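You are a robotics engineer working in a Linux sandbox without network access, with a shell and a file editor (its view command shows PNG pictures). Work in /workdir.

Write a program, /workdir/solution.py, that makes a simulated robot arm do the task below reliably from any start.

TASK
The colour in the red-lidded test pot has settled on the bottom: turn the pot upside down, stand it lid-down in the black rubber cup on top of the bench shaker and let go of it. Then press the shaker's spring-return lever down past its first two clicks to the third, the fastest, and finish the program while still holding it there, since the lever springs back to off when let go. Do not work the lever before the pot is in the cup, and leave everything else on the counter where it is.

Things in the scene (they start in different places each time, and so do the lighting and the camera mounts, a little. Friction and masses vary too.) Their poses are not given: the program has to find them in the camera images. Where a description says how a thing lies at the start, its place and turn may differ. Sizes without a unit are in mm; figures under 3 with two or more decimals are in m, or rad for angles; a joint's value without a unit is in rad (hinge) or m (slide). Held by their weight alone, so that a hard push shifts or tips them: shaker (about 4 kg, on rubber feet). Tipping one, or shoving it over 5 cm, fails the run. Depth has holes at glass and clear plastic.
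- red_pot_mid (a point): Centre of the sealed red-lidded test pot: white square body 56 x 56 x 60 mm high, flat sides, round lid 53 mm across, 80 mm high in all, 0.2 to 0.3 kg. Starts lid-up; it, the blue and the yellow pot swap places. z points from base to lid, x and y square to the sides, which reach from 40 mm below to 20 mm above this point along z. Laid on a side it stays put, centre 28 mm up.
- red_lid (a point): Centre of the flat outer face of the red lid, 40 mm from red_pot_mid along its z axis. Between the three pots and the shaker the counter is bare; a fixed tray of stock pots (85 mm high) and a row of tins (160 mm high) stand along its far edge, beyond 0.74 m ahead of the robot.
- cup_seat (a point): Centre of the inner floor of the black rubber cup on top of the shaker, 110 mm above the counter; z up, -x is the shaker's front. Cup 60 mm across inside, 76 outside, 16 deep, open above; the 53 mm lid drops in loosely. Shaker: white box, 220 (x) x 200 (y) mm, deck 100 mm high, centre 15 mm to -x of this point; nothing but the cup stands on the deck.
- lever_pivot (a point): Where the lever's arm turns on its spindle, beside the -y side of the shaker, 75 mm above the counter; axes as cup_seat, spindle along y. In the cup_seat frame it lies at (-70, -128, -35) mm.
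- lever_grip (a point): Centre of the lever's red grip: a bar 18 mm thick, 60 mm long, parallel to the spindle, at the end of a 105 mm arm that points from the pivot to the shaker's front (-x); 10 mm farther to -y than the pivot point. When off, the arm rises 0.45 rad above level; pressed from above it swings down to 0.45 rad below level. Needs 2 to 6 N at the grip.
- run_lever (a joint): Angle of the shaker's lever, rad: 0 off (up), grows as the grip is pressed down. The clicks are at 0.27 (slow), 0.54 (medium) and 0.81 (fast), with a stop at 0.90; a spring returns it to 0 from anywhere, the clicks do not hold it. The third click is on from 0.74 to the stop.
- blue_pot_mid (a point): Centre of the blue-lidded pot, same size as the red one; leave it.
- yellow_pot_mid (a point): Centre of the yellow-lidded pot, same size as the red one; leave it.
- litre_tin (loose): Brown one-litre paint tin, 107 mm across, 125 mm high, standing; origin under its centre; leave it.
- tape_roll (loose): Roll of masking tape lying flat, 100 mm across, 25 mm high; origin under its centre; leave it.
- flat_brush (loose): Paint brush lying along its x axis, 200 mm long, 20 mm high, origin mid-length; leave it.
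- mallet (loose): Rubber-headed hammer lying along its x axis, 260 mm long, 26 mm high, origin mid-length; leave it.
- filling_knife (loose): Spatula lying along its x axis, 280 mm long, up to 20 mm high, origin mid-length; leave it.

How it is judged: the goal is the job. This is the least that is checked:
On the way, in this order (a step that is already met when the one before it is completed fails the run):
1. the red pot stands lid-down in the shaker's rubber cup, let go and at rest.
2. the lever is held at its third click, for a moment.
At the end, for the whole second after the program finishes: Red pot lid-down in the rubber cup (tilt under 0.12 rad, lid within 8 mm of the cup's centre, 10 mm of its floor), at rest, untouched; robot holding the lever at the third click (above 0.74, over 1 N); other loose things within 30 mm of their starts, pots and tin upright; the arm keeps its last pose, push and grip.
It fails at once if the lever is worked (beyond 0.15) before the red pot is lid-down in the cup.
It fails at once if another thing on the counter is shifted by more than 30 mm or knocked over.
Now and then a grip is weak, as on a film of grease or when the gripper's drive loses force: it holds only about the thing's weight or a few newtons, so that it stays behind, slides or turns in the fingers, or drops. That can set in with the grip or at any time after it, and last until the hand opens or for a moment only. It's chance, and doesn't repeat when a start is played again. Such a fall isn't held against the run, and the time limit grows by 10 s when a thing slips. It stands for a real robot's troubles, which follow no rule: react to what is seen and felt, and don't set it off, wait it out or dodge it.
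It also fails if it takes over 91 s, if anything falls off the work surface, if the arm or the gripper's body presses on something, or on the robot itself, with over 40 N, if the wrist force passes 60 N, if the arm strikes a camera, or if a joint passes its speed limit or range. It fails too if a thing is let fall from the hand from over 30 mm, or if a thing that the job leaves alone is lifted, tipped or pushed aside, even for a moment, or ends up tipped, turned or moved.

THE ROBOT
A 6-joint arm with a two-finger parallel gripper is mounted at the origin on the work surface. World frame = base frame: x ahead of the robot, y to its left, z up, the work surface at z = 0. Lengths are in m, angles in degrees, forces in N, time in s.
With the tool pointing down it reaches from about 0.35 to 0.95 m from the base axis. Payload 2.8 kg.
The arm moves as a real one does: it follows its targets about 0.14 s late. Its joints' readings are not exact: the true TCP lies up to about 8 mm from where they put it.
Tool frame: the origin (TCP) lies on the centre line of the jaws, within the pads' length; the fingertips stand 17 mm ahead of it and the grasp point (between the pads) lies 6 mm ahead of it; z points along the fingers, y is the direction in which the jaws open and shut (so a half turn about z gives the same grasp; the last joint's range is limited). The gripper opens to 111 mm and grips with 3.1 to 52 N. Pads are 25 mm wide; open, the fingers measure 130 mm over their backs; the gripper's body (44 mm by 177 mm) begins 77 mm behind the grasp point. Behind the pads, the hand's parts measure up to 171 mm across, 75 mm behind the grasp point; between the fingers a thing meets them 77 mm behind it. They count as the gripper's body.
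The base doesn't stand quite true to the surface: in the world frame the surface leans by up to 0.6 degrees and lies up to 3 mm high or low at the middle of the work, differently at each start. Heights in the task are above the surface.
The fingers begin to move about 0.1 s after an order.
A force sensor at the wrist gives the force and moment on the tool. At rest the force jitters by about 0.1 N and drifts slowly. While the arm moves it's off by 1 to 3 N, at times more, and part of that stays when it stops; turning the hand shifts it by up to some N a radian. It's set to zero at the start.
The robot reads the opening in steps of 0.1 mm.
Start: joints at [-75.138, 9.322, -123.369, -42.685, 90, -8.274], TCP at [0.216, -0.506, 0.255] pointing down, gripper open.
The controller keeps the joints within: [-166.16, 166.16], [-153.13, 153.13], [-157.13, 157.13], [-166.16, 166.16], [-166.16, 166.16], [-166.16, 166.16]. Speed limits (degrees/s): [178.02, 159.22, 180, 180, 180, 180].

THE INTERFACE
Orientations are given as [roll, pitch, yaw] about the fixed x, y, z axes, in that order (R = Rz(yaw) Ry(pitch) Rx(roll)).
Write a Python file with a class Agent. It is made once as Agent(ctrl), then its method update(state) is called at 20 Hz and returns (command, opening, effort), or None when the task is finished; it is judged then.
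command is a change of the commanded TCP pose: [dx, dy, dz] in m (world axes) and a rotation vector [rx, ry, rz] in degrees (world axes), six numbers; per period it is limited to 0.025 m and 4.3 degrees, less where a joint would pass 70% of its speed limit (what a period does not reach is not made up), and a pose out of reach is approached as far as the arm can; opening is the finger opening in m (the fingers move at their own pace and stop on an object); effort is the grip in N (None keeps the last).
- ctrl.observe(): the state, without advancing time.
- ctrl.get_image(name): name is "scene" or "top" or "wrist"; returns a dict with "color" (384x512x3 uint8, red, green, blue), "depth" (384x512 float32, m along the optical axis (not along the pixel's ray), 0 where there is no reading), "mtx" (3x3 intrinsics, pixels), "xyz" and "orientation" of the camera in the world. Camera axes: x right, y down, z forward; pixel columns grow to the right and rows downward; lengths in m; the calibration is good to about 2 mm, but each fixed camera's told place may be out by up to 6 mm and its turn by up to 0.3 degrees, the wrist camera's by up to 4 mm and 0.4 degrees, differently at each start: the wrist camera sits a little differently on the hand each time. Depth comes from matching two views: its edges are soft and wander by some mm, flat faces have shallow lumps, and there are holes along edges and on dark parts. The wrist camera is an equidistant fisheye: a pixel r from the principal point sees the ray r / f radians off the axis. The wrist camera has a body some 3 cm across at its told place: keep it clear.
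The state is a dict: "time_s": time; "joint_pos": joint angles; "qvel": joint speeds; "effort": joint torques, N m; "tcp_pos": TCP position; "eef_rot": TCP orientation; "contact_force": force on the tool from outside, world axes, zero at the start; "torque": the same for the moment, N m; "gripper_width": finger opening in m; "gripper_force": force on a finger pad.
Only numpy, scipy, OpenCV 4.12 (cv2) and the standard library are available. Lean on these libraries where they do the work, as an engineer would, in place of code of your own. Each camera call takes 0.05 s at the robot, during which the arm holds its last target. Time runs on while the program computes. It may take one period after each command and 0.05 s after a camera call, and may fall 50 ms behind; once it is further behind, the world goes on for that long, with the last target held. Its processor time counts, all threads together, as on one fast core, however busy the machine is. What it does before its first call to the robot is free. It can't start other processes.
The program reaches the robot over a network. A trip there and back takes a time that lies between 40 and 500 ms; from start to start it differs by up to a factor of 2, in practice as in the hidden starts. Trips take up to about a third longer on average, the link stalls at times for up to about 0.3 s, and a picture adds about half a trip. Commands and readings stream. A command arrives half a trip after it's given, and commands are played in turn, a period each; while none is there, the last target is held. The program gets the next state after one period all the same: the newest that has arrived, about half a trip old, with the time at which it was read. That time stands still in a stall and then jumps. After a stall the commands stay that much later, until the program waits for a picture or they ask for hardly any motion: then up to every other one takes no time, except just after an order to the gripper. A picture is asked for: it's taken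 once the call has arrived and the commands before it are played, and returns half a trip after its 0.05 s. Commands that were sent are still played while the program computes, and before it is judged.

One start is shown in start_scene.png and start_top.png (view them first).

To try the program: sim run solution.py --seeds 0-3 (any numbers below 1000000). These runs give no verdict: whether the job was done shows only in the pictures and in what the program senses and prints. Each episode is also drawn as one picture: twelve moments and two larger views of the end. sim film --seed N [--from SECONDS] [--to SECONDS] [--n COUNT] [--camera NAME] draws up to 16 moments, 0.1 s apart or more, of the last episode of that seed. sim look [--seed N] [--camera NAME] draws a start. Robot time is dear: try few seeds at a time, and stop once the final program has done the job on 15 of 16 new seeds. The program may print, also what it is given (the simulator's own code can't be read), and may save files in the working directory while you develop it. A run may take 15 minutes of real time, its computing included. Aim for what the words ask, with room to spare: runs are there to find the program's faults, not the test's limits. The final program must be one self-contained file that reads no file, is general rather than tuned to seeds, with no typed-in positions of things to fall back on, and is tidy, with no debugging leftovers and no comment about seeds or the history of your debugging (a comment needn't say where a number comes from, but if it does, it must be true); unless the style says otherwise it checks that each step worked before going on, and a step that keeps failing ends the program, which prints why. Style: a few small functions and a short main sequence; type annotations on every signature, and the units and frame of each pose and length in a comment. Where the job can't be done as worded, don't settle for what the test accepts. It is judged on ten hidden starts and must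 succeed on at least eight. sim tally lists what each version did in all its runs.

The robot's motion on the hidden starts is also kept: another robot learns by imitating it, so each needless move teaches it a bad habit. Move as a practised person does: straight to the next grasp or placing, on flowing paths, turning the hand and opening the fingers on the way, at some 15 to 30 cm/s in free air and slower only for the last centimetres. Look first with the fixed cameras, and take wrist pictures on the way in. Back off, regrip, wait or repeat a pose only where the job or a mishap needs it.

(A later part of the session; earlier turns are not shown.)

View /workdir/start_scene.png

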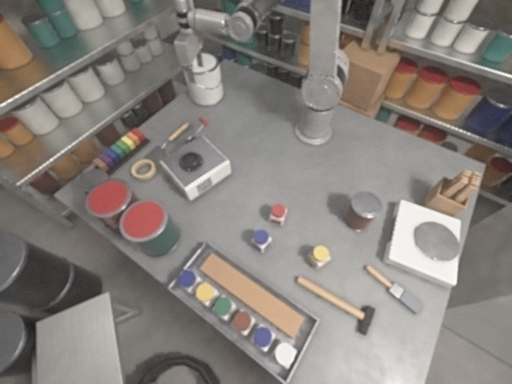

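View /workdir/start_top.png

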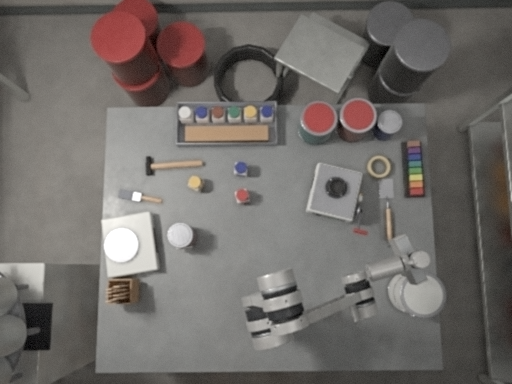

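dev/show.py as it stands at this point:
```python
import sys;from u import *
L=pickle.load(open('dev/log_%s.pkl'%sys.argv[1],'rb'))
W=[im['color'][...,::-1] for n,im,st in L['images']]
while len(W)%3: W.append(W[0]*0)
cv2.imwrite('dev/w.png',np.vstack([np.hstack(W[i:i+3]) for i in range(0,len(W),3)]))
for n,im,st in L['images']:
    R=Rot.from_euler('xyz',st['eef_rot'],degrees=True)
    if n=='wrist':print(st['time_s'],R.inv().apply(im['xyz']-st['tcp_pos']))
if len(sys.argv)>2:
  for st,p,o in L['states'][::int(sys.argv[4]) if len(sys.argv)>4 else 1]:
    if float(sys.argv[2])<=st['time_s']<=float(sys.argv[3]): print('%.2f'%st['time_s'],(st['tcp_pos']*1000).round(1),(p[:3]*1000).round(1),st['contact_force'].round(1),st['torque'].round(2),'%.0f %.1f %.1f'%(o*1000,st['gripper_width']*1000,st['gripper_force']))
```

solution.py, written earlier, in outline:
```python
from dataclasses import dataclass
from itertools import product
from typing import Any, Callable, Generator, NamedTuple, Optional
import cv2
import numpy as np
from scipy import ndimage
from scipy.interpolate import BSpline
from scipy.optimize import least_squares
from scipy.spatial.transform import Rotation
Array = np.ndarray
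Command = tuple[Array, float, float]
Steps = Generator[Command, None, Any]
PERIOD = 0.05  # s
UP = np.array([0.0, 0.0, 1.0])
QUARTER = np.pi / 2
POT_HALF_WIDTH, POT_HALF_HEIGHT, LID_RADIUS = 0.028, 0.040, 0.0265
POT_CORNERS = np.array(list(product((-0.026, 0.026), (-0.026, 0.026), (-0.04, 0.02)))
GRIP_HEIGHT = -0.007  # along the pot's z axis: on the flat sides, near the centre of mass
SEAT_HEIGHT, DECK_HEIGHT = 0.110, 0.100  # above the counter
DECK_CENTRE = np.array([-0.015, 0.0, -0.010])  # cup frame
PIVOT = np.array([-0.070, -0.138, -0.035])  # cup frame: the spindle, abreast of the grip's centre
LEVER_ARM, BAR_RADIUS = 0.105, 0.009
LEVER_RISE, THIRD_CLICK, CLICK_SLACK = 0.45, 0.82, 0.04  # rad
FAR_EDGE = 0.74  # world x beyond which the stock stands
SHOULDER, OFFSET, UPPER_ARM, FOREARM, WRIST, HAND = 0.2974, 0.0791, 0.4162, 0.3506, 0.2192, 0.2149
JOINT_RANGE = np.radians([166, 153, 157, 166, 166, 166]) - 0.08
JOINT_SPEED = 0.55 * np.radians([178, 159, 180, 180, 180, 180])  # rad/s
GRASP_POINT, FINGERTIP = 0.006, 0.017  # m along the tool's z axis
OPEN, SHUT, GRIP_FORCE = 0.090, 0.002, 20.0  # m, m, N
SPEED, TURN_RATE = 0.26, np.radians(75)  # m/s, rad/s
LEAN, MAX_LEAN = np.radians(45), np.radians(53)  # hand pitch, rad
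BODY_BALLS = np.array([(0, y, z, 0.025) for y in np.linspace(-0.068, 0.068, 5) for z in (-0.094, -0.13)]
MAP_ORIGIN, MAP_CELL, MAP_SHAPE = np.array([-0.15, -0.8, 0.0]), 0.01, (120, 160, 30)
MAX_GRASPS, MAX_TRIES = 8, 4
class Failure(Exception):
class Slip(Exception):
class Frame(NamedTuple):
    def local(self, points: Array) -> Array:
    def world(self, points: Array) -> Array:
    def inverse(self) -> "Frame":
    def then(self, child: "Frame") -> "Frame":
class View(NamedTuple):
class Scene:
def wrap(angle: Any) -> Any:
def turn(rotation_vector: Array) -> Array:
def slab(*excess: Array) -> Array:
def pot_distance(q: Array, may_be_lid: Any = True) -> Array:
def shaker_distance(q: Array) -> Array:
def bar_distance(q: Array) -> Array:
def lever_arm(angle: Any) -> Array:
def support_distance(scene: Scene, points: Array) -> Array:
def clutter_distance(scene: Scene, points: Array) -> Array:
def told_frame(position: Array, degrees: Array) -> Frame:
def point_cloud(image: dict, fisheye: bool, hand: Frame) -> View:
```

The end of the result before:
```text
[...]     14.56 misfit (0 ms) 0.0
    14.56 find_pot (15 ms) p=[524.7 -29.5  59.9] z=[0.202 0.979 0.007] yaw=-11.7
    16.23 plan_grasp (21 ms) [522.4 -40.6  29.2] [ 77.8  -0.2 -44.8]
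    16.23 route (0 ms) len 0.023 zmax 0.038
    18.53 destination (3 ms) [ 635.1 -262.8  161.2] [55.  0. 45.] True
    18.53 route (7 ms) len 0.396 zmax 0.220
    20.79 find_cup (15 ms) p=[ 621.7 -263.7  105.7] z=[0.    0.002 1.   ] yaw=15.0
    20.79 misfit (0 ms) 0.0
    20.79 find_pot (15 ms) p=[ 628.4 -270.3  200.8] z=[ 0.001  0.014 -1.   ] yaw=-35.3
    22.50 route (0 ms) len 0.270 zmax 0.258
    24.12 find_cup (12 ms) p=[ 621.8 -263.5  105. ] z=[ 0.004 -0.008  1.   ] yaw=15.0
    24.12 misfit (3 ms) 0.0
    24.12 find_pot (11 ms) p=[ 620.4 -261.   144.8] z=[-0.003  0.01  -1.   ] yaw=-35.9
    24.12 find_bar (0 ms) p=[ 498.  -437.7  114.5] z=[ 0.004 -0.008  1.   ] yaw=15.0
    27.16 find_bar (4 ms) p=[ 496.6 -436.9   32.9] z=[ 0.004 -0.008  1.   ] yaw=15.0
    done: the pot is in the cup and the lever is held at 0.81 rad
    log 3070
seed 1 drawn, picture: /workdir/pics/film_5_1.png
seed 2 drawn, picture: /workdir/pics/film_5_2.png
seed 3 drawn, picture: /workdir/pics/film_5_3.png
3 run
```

```bash
cd /workdir && python3 dev/show.py 84221 19.5 24 2; python3 dev/show.py 24410 15 21 2 | head -60; cat > dev/t1.py <<'E'
import sys,time;sys.path.insert(0,'.');sys.path.insert(0,'dev')
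from solution import *
import pickle
np.set_printoptions(precision=3,suppress=True,linewidth=170)
L=pickle.load(open('dev/log_3070.pkl','rb'));ims=L['images']
H=lambda st:told_frame(st['tcp_pos'],st['eef_rot'])
V=lambda i:point_cloud(ims[i][1],ims[i][0]=='wrist',H(ims[i][2]))
s=survey(V(1))
for yaw in range(-130,190,10):
    p=np.r_[s.pot.p,np.radians([yaw,0,-45])][None];f=clearance(s,p,OPEN,mind_pot=False);q=shifted(p,standoff(p));g=clearance(s,q,OPEN)
    print(yaw,np.degrees(arm_posture(p)[0][0]).round(),np.degrees(arm_posture(q)[0][0]).round(),crowding(f),crowding(g),f[0,16:].min(),f[0,16:].argmin())
E
python3 dev/t1.py; python3 dev/show.py 3070
```

View /workdir/pics/film_5_3.png

```text
0.2667 [ 0.08   -0.0025 -0.1459]
4.6583 [ 0.0796 -0.0027 -0.1441]
8.95 [ 0.0804 -0.0023 -0.1465]
15.2667 [ 0.0779 -0.0031 -0.1457]
19.2333 [ 0.0831 -0.0053 -0.1448]
23.25 [ 0.08   -0.0025 -0.1459]
19.52 [ 420.6 -310.   252.2] [ 398.6 -317.   232.1] [0.3 0.5 0. ] [-0.01 -0.01 -0.  ] 2 2.0 0.0
19.63 [ 420.  -310.1  251.8] [ 380.6 -323.2  215. ] [0.6 0.4 0.1] [-0.01 -0.03 -0.  ] 2 2.0 0.0
19.71 [ 418.  -310.9  250.5] [ 363.6 -329.1  196.6] [0.5 0.2 0.3] [ 0.01 -0.03  0.  ] 2 2.0 0.0
19.82 [ 410.1 -313.9  245.7] [ 351.7 -333.3  179.5] [0.8 0.8 0.8] [ 0.02 -0.04 -0.  ] 2 2.0 0.0
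19.93 [ 397.2 -318.9  235.6] [ 347.6 -334.7  164.1] [-0.7  0.8  0.2] [-0.   -0.01 -0.  ] 2 2.0 0.0
20.01 [ 384.1 -323.6  222.9] [ 347.6 -334.6  152. ] [-0.2 -0.5  0.4] [ 0. -0. -0.] 2 2.0 0.0
20.12 [ 366.  -330.1  202.8] [ 347.1 -334.3  142.9] [-0.1  0.3 -0.1] [-0.01  0.03 -0.  ] 2 2.0 0.0
20.23 [ 354.7 -334.1  185.6] [ 346.1 -333.6  135.9] [ 0.3  0.7 -0.6] [-0.03  0.04  0.01] 2 2.0 0.0
20.32 [ 349.5 -335.5  170.6] [ 344.4 -332.5  129.2] [ 0.2 -0.2  0.1] [-0.02  0.02 -0.  ] 2 2.0 0.0
20.43 [ 348.3 -335.8  158.6] [ 342.6 -331.3  122.5] [-0.1  0.3  0.2] [-0.01 -0.    0.  ] 2 2.0 0.0
20.53 [ 347.5 -335.3  147.9] [ 341.1 -330.3  115.8] [ 0.3  0.6 -0.7] [ 0.   -0.   -0.01] 2 2.0 0.0
20.63 [ 346.6 -334.7  140.5] [ 340.  -329.5  108.9] [0.1 1.2 0.1] [-0. -0.  0.] 2 2.0 0.0
20.73 [ 344.9 -333.6  133.9] [ 339.3 -329.   102. ] [-8.   6.3  9.2] [1.11 1.61 0.01] 2 2.0 4.7
20.82 [ 343.4 -332.7  128.1] [ 339.  -328.8   95. ] [-5.7  4.9  6.8] [0.86 1.03 0.02] 2 2.0 3.2
20.93 [ 342.  -331.8  121. ] [ 339.  -328.8   88. ] [-3.3  3.6  4.8] [0.64 0.72 0.02] 2 2.0 2.3
21.02 [ 341.1 -331.2  115.3] [ 339.5 -329.1   81. ] [-3.   4.1  4.8] [0.6  0.71 0.01] 2 2.0 2.2
21.12 [ 340.2 -330.5  107.7] [ 340.3 -329.7   74.1] [-5.4  4.1  6.2] [0.76 1.05 0.01] 2 2.0 3.0
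21.23 [ 339.8 -330.3  100.8] [ 341.5 -330.4   67.2] [-4.5  4.   4.8] [0.6  0.74 0.02] 2 2.0 2.3
21.33 [ 339.9 -330.4   93. ] [ 342.7 -331.2   61.1] [-2.8  3.2  4.4] [0.48 0.52 0.01] 2 2.0 1.8
21.43 [ 339.7 -330.2   85.4] [ 343.7 -331.8   57.1] [-0.1  0.5  4. ] [-0.03  0.03  0.01] 2 2.0 1.9
21.52 [ 339.5 -329.8   77.8] [ 344.  -332.1   55.5] [ 4.8 -3.3  5.4] [-0.8  -0.92 -0.02] 2 2.0 2.8
21.62 [ 339.3 -329.5   69.7] [ 344.1 -332.1   55.2] [ 4.6 -1.8  5. ] [-0.54 -1.03 -0.01] 2 2.0 2.6
21.73 [ 339.9 -330.3   62.6] [ 344.1 -332.1   55.2] [ 5.2 -0.4  5. ] [-0.18 -1.14 -0.  ] 2 2.0 2.5
21.82 [ 340.5 -331.    58. ] [ 344.1 -332.1   55.2] [7.4 0.1 5.9] [-0.01 -1.49  0.01] 2 2.0 3.1
21.93 [ 340.9 -331.4   55.6] [ 344.1 -332.1   55.2] [7.5 1.3 6.9] [ 0.18 -1.56  0.03] 2 2.0 3.5
22.02 [ 341.  -331.6   55.2] [ 344.1 -332.1   55.2] [6.8 2.4 6.9] [ 0.43 -1.46  0.04] 2 2.0 3.4
22.13 [ 341.  -331.6   55.3] [ 344.1 -332.1   55.2] [6.2 3.2 6.5] [ 0.56 -1.31  0.04] 2 2.0 3.2
22.22 [ 341.  -331.6   55.3] [ 344.1 -332.1   55.2] [6.3 3.5 6.4] [ 0.59 -1.28  0.04] 2 2.0 3.2
22.33 [ 341.  -331.6   55.3] [ 344.1 -332.1   55.2] [6.1 3.4 6.4] [ 0.61 -1.26  0.04] 2 2.0 3.2
22.43 [ 341.  -331.6   55.3] [ 344.1 -332.1   55.2] [5.9 3.4 6.3] [ 0.6  -1.26  0.04] 2 2.0 3.2
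22.52 [ 341.  -331.6   55.3] [ 344.1 -332.1   55.2] [6.  3.3 6.4] [ 0.61 -1.27  0.04] 2 2.0 3.2
22.63 [ 341.  -331.6   55.3] [ 344.1 -332.1   55.2] [5.9 3.7 6.4] [ 0.61 -1.26  0.03] 2 2.0 3.2
22.73 [ 341.  -331.6   55.3] [ 344.1 -332.1   55.2] [5.9 3.6 6.5] [ 0.61 -1.25  0.03] 2 2.0 3.2
22.83 [ 341.  -331.6   55.3] [ 344.1 -332.1   55.2] [5.8 3.6 6.2] [ 0.61 -1.26  0.04] 2 2.0 3.2
0.1667 [ 0.08   -0.0025 -0.1459]
3.8917 [ 0.0811 -0.0017 -0.1466]
7.9917 [ 0.078  -0.0017 -0.1484]
14.25 [ 0.0798 -0.0038 -0.1441]
17.9333 [ 0.0822 -0.0018 -0.1451]
20.875 [ 0.0796 -0.0027 -0.1456]
15.00 [ 537.8 -265.   192.6] [ 537.2 -263.4  167.9] [ 1.2 -0.6 -4.6] [-0.69 -0.52  0.02] 0 55.9 20.0
15.10 [ 537.3 -264.7  182.8] [ 537.2 -263.4  165. ] [ 0.6 -0.8 -5.3] [-0.72 -0.53  0.01] 0 55.9 20.0
15.19 [ 536.8 -264.3  175.2] [ 537.2 -263.4  163.4] [ 0.5 -0.3 -6.4] [-0.73 -0.55  0.01] 0 55.9 20.0
15.30 [ 536.8 -264.3  169.5] [ 537.2 -263.4  162.9] [ 0.5  0.2 -6. ] [-0.73 -0.55  0.02] 0 55.9 20.0
15.40 [ 537.  -264.4  166.5] [ 537.2 -263.4  162.9] [ 1.1 -0.1 -5.4] [-0.73 -0.54  0.01] 0 55.9 20.0
15.48 [ 537.  -264.5  165. ] [ 537.2 -263.4  162.9] [ 0.9 -0.3 -5.4] [-0.72 -0.53  0.01] 90 55.9 20.0
15.53 [ 537.  -264.5  164.5] [ 537.2 -263.4  162.9] [ 0.8 -0.  -5.6] [-0.71 -0.54  0.01] 90 55.9 20.0
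15.70 [ 537.1 -264.5  163.8] [ 537.2 -263.4  162.9] [ 0.8 -0.4 -5.6] [-0.71 -0.52  0.01] 90 55.9 20.0
15.80 [ 537.1 -264.5  163.8] [ 537.4 -263.7  163.6] [ 0.7 -0.3 -2.8] [-0.39 -0.29  0.02] 90 56.9 0.0
15.89 [ 537.1 -264.5  163.8] [ 538.4 -265.1  167.8] [ 0.7 -0.1 -2.8] [-0.37 -0.3   0.01] 90 65.5 0.0
16.00 [ 537.1 -264.5  163.8] [ 540.9 -268.8  178.2] [ 0.7 -0.3 -2.7] [-0.39 -0.29  0.01] 90 78.3 0.0
16.10 [ 537.1 -264.5  163.8] [ 544.9 -276.   197.7] [ 0.9 -0.2 -2.4] [-0.38 -0.29  0.01] 90 88.1 0.0
16.19 [ 537.2 -264.6  163.9] [ 548.6 -285.9  221.5] [ 0.9 -0.3 -3.3] [-0.43 -0.34  0.  ] 90 89.7 0.0
16.30 [ 538.4 -266.1  170.6] [ 548.9 -297.7  244.6] [ 0.5  0.8 -3.3] [-0.39 -0.31  0.02] 90 90.0 0.0
16.39 [ 542.1 -270.4  182.8] [ 542.5 -309.9  259.1] [ 1.1  0.6 -3.2] [-0.39 -0.32  0.01] 90 90.0 0.0
16.50 [ 546.8 -278.4  202.3] [ 532.7 -318.1  261.8] [ 0.7 -0.2 -3.2] [-0.37 -0.33  0.  ] 90 90.0 0.0
16.60 [ 549.  -289.1  221.9] [ 522.1 -325.2  261.1] [ 1.3  0.1 -3. ] [-0.34 -0.34 -0.01] 90 90.0 0.0
16.70 [ 545.  -301.5  239.8] [ 511.2 -332.1  260.1] [ 1.3  0.6 -1.4] [-0.25 -0.28  0.02] 2 90.0 0.0
16.80 [ 539.2 -314.2  251.8] [ 500.1 -338.8  259.2] [ 2.   0.4 -1.2] [-0.25 -0.32  0.02] 2 90.0 0.0
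16.89 [ 530.1 -321.7  255.7] [ 488.7 -345.4  258.3] [ 2.3  0.7 -1.4] [-0.19 -0.32  0.03] 2 90.0 0.0
17.00 [ 519.8 -327.9  256.9] [ 477.2 -351.8  257.4] [ 1.8  1.3 -0.8] [-0.14 -0.29  0.04] 2 89.1 0.0
17.10 [ 510.5 -332.6  256.6] [ 465.6 -358.2  256.4] [ 1.9  2.4 -1.4] [-0.07 -0.29  0.02] 2 79.6 0.0
17.20 [ 499.8 -338.8  256. ] [ 454.2 -364.3  255.5] [ 1.8  2.6 -1.8] [-0.03 -0.24  0.03] 2 67.6 0.0
17.30 [ 488.5 -345.5  255.3] [ 445.1 -369.1  254.8] [ 2.2  2.4 -1.2] [ 0.01 -0.22  0.04] 2 55.3 0.0
17.40 [ 476.4 -352.6  254.7] [ 440.3 -371.6  254.4] [ 1.6  2.2 -1.3] [ 0.02 -0.15  0.04] 2 43.1 0.0
17.50 [ 464.7 -358.7  253.7] [ 439.  -372.3  254.4] [ 1.6  3.5 -0.8] [ 0.03 -0.11  0.06] 2 30.8 0.0
17.59 [ 454.7 -363.9  253. ] [ 438.9 -372.3  254.3] [ 0.6  3.8 -0.5] [ 0.02 -0.06  0.06] 2 19.5 0.0
17.98 [ 440.7 -371.6  252.8] [ 438.6 -373.   253.7] [ 0.8  3.7 -0.3] [ 0.02 -0.01  0.07] 2 2.0 0.0
18.08 [ 440.2 -372.   253.8] [ 436.8 -376.8  250.1] [ 1.1  3.6 -0.1] [ 0.01 -0.01  0.06] 2 2.0 0.0
18.18 [ 439.7 -372.4  254.5] [ 432.7 -385.5  242.1] [1.  3.5 0.1] [ 0.03 -0.02  0.06] 2 2.0 0.0
18.28 [ 439.  -373.8  254.8] [ 425.3 -401.3  226.5] [1.1 4.  0.2] [ 0.02 -0.03  0.07] 2 2.0 0.0
18.38 [ 437.4 -378.2  255.2] [ 417.3 -418.2  208.4] [1.1 4.3 0.9] [ 0.05 -0.02  0.06] 2 2.0 0.0
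18.48 [ 433.7 -387.2  248.4] [ 410.9 -431.9  190.4] [0.6 4.2 1.3] [ 0.06 -0.04  0.06] 2 2.0 0.0
18.57 [ 427.9 -399.2  234.9] [ 407.7 -438.6  174.2] [0.3 3.9 0.4] [ 0.04 -0.01  0.06] 2 2.0 0.0
18.68 [ 419.7 -416.   215.3] [ 407.5 -439.1  160.7] [0.9 2.7 0.5] [ 0.   -0.01  0.06] 2 2.0 0.0
18.76 [ 414.4 -426.5  201. ] [ 407.2 -439.2  150.6] [0.6 3.3 0.6] [-0.02  0.    0.07] 2 2.0 0.0
18.88 [ 408.7 -437.1  179. ] [ 406.2 -439.4  143. ] [0.5 2.9 0.5] [-0.02  0.01  0.06] 2 2.0 0.0
18.98 [ 407.2 -439.4  164.6] [ 404.5 -439.8  136.2] [ 0.3  3.9 -0.4] [ 0.01 -0.01  0.06] 2 2.0 0.0
19.08 [ 406.8 -439.9  153.7] [ 402.3 -440.3  129.6] [ 1.   3.3 -0.4] [ 0.01 -0.02  0.07] 2 2.0 0.0
19.18 [ 406.3 -440.1  146.4] [ 400.4 -440.8  122.9] [ 0.4  3.2 -0. ] [ 0.02 -0.02  0.06] 2 2.0 0.0
19.29 [ 404.4 -441.1  138.9] [ 398.8 -441.1  116.1] [-9.3  5.6  9.2] [0.45 2.02 0.09] 2 2.0 4.8
19.38 [ 402.5 -441.8  133.1] [ 397.7 -441.4  109.2] [-6.7  3.8  7.2] [0.11 1.53 0.08] 2 2.0 3.5
19.48 [ 400.7 -442.4  126.6] [ 397.1 -441.4  102.2] [-4.6  2.5  4.9] [-0.1   1.04  0.08] 2 2.0 2.5
19.58 [ 399.2 -442.7  119.7] [ 397.  -441.4   95.2] [-2.6  2.4  3.8] [-0.2   0.72  0.07] 2 2.0 1.9
19.68 [ 398.1 -442.9  112.5] [ 397.2 -441.3   88.2] [-6.9  0.7  6.7] [-0.49  1.38  0.07] 2 2.0 3.3
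19.77 [ 397.4 -442.9  105.8] [ 398.  -441.    81.3] [-3.3  0.6  4.8] [-0.42  0.93  0.06] 2 2.0 2.4
19.88 [ 397.1 -442.7   98.6] [ 399.1 -440.6   74.4] [-2.4  1.7  3.8] [-0.39  0.7   0.06] 2 2.0 1.9
19.98 [ 397.  -442.6   90.7] [ 400.5 -440.2   67.8] [-2.8  1.7  3.7] [-0.38  0.59  0.06] 2 2.0 1.8
20.08 [ 397.  -442.6   83.3] [ 401.8 -439.8   62.8] [-2.2  2.2  5.3] [-0.31  0.48  0.07] 2 2.0 2.6
20.18 [ 397.2 -442.3   76.1] [ 402.4 -439.6   60.4] [5.  1.2 5.3] [-0.47 -0.9   0.04] 2 2.0 2.5
20.27 [ 397.2 -441.7   70. ] [ 402.5 -439.6   59.8] [6.2 2.2 4.6] [-0.37 -1.04  0.04] 2 2.0 2.5
20.38 [ 397.5 -440.1   62.6] [ 402.5 -439.6   59.8] [ 4.5 -0.8  5.1] [-0.84 -0.68  0.03] 2 2.0 2.5
20.48 [ 398.4 -439.1   59.2] [ 402.5 -439.6   59.8] [-1.7  0.1  3.6] [-0.69  0.48  0.04] 2 2.0 2.0
20.58 [ 399.7 -438.8   58.6] [ 402.5 -439.6   59.8] [-3.4  2.7  3.9] [-0.1   0.77  0.05] 2 2.0 1.9
-130 [ 33.  52. -75.   7.  78. 168.] [ 34.  50. -60.  24.  79. 169.] [12492.] [12492.] -1.0 0
-120 [ 35.  51. -78.   3.  73. 162.] [ 36.  49. -63.  20.  74. 163.] [12492.] [12492.] -1.0 0
-110 [ 37.  50. -82.  -2.  67. 155.] [ 39.  46. -69.  15.  68. 157.] [0.801] [0.] 0.04171928210964675 0
-100 [ 38.  49. -87.  -9.  62. 148.] [ 41.  44. -75.   9.  63. 150.] [1.005] [0.] 0.029715461841399088 8
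-90 [ 40.  48. -92. -17.  57. 140.] [ 42.  41. -82.   0.  59. 142.] [1.442] [0.009] 0.01330499640379907 8
-80 [ 41.  47. -99. -28.  53. 131.] [ 44.  39. -90. -10.  54. 134.] [1002.192] [0.091] -0.0019362094865202108 8
-70 [  42.   47. -105.  -42.   49.  120.] [ 45.  37. -99. -22.  50. 124.] [1003.241] [0.269] -0.014250788044478501 8
-60 [  43.   49. -110.  -57.   46.  108.] [  46.   36. -107.  -37.   47.  113.] [1004.654] [0.509] -0.026752919661210666 8
-50 [  43.   53. -115.  -75.   45.   95.] [  47.   37. -115.  -55.   45.  100.] [1006.37] [0.677] -0.03105741940028068 8
-40 [  43.   59. -117.  -93.   45.   80.] [  47.   40. -121.  -74.   45.   86.] [1008.181] [0.679] -0.03428869938459711 9
-30 [  43.   64. -118. -109.   48.   66.] [  47.   45. -125.  -94.   47.   72.] [1009.46] [0.525] -0.03238689947710592 9
-20 [  42.   69. -118. -122.   52.   53.] [  46.   51. -128. -111.   50.   57.] [1010.26] [0.254] -0.03594484945174321 14
-10 [  40.   73. -117. -133.   57.   40.] [  44.   56. -129. -126.   55.   44.] [1010.256] [0.069] -0.02749169088834544 14
0 [  38.   76. -116. -141.   64.   29.] [  41.   60. -130. -137.   62.   32.] [1010.738] [0.015] -0.026004428137135226 12
10 [  35.   78. -116. -147.   73.   18.] [  37.   63. -131. -146.   71.   20.] [1011.627] [0.138] -0.025940537921970652 12
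20 [  32.   79. -117. -150.   81.    9.] [  33.   65. -132. -151.   81.   10.] [1011.757] [0.388] -0.02554786821971062 1
30 [  29.   80. -117. -152.   91.   -1.] [  29.   65. -133. -154.   91.   -1.] [1011.347] [0.587] -0.03428869938459711 1
40 [  26.   80. -118. -151.  100.  -10.] [  24.   65. -134. -153.  101.  -11.] [1009.939] [0.687] -0.03428869938459711 1
50 [  23.   79. -119. -149.  109.  -20.] [  20.   64. -135. -150.  111.  -22.] [1007.845] [0.632] -0.03105741940028068 0
60 [  20.   77. -120. -144.  117.  -31.] [  16.   61. -136. -142.  119.  -34.] [1005.345] [0.416] -0.020507330018508067 0
70 [  18.   74. -122. -137.  124.  -42.] [  14.   56. -136. -131.  126.  -47.] [1003.188] [0.183] -0.010598652165063716 0
80 [  16.   69. -123. -126.  129.  -55.] [  12.   50. -135. -116.  131.  -61.] [1.864] [0.039] 0.004174371115675982 0
90 [  15.   64. -124. -112.  133.  -69.] [  11.   43. -133.  -97.  134.  -75.] [1.275] [0.] 0.020439261419361254 0
100 [  15.   57. -124.  -95.  135.  -83.] [  10.   37. -129.  -76.  135.  -90.] [0.946] [0.] 0.037008535951428334 0
110 [  15.   51. -121.  -77.  135.  -97.] [  11.   33. -122.  -56.  134. -103.] [0.787] [0.] 0.04637397966291674 8
120 [  15.   47. -116.  -59.  133. -111.] [  11.   32. -114.  -38.  132. -115.] [0.72] [0.] 0.04185638585107241 8
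130 [  16.   45. -110.  -43.  130. -122.] [  13.   33. -106.  -24.  129. -126.] [0.64] [0.] 0.04049292395402288 8
140 [  17.   44. -104.  -30.  126. -133.] [  14.   35.  -97.  -12.  125. -136.] [0.545] [0.] 0.04085130584832288 8
150 [  18.   45.  -97.  -19.  122. -141.] [  16.   38.  -89.   -2.  120. -144.] [0.477] [0.] 0.040559614193621786 8
160 [  20.   46.  -91.  -10.  117. -149.] [  18.   41.  -81.    7.  116. -151.] [0.418] [0.] 0.04200187882535677 8
170 [  22.   48.  -86.   -3.  112. -156.] [  20.   44.  -74.   13.  111. -158.] [0.395] [0.] 0.04291998042745938 6
180 [  23.   50.  -81.    2.  106. -163.] [  22.   46.  -68.   19.  106. -164.] [12492.] [12492.] -1.0 0
0.1833 [ 0.08   -0.0025 -0.1459]
5.5083 [ 0.0798 -0.0024 -0.1449]
10.2333 [ 0.0804 -0.0023 -0.1465]
14.8333 [ 0.0793 -0.0047 -0.1495]
21.0583 [ 0.0782 -0.0032 -0.1456]
24.4083 [ 0.084  -0.005  -0.1444]
27.4333 [ 0.0797 -0.0025 -0.1457]
```

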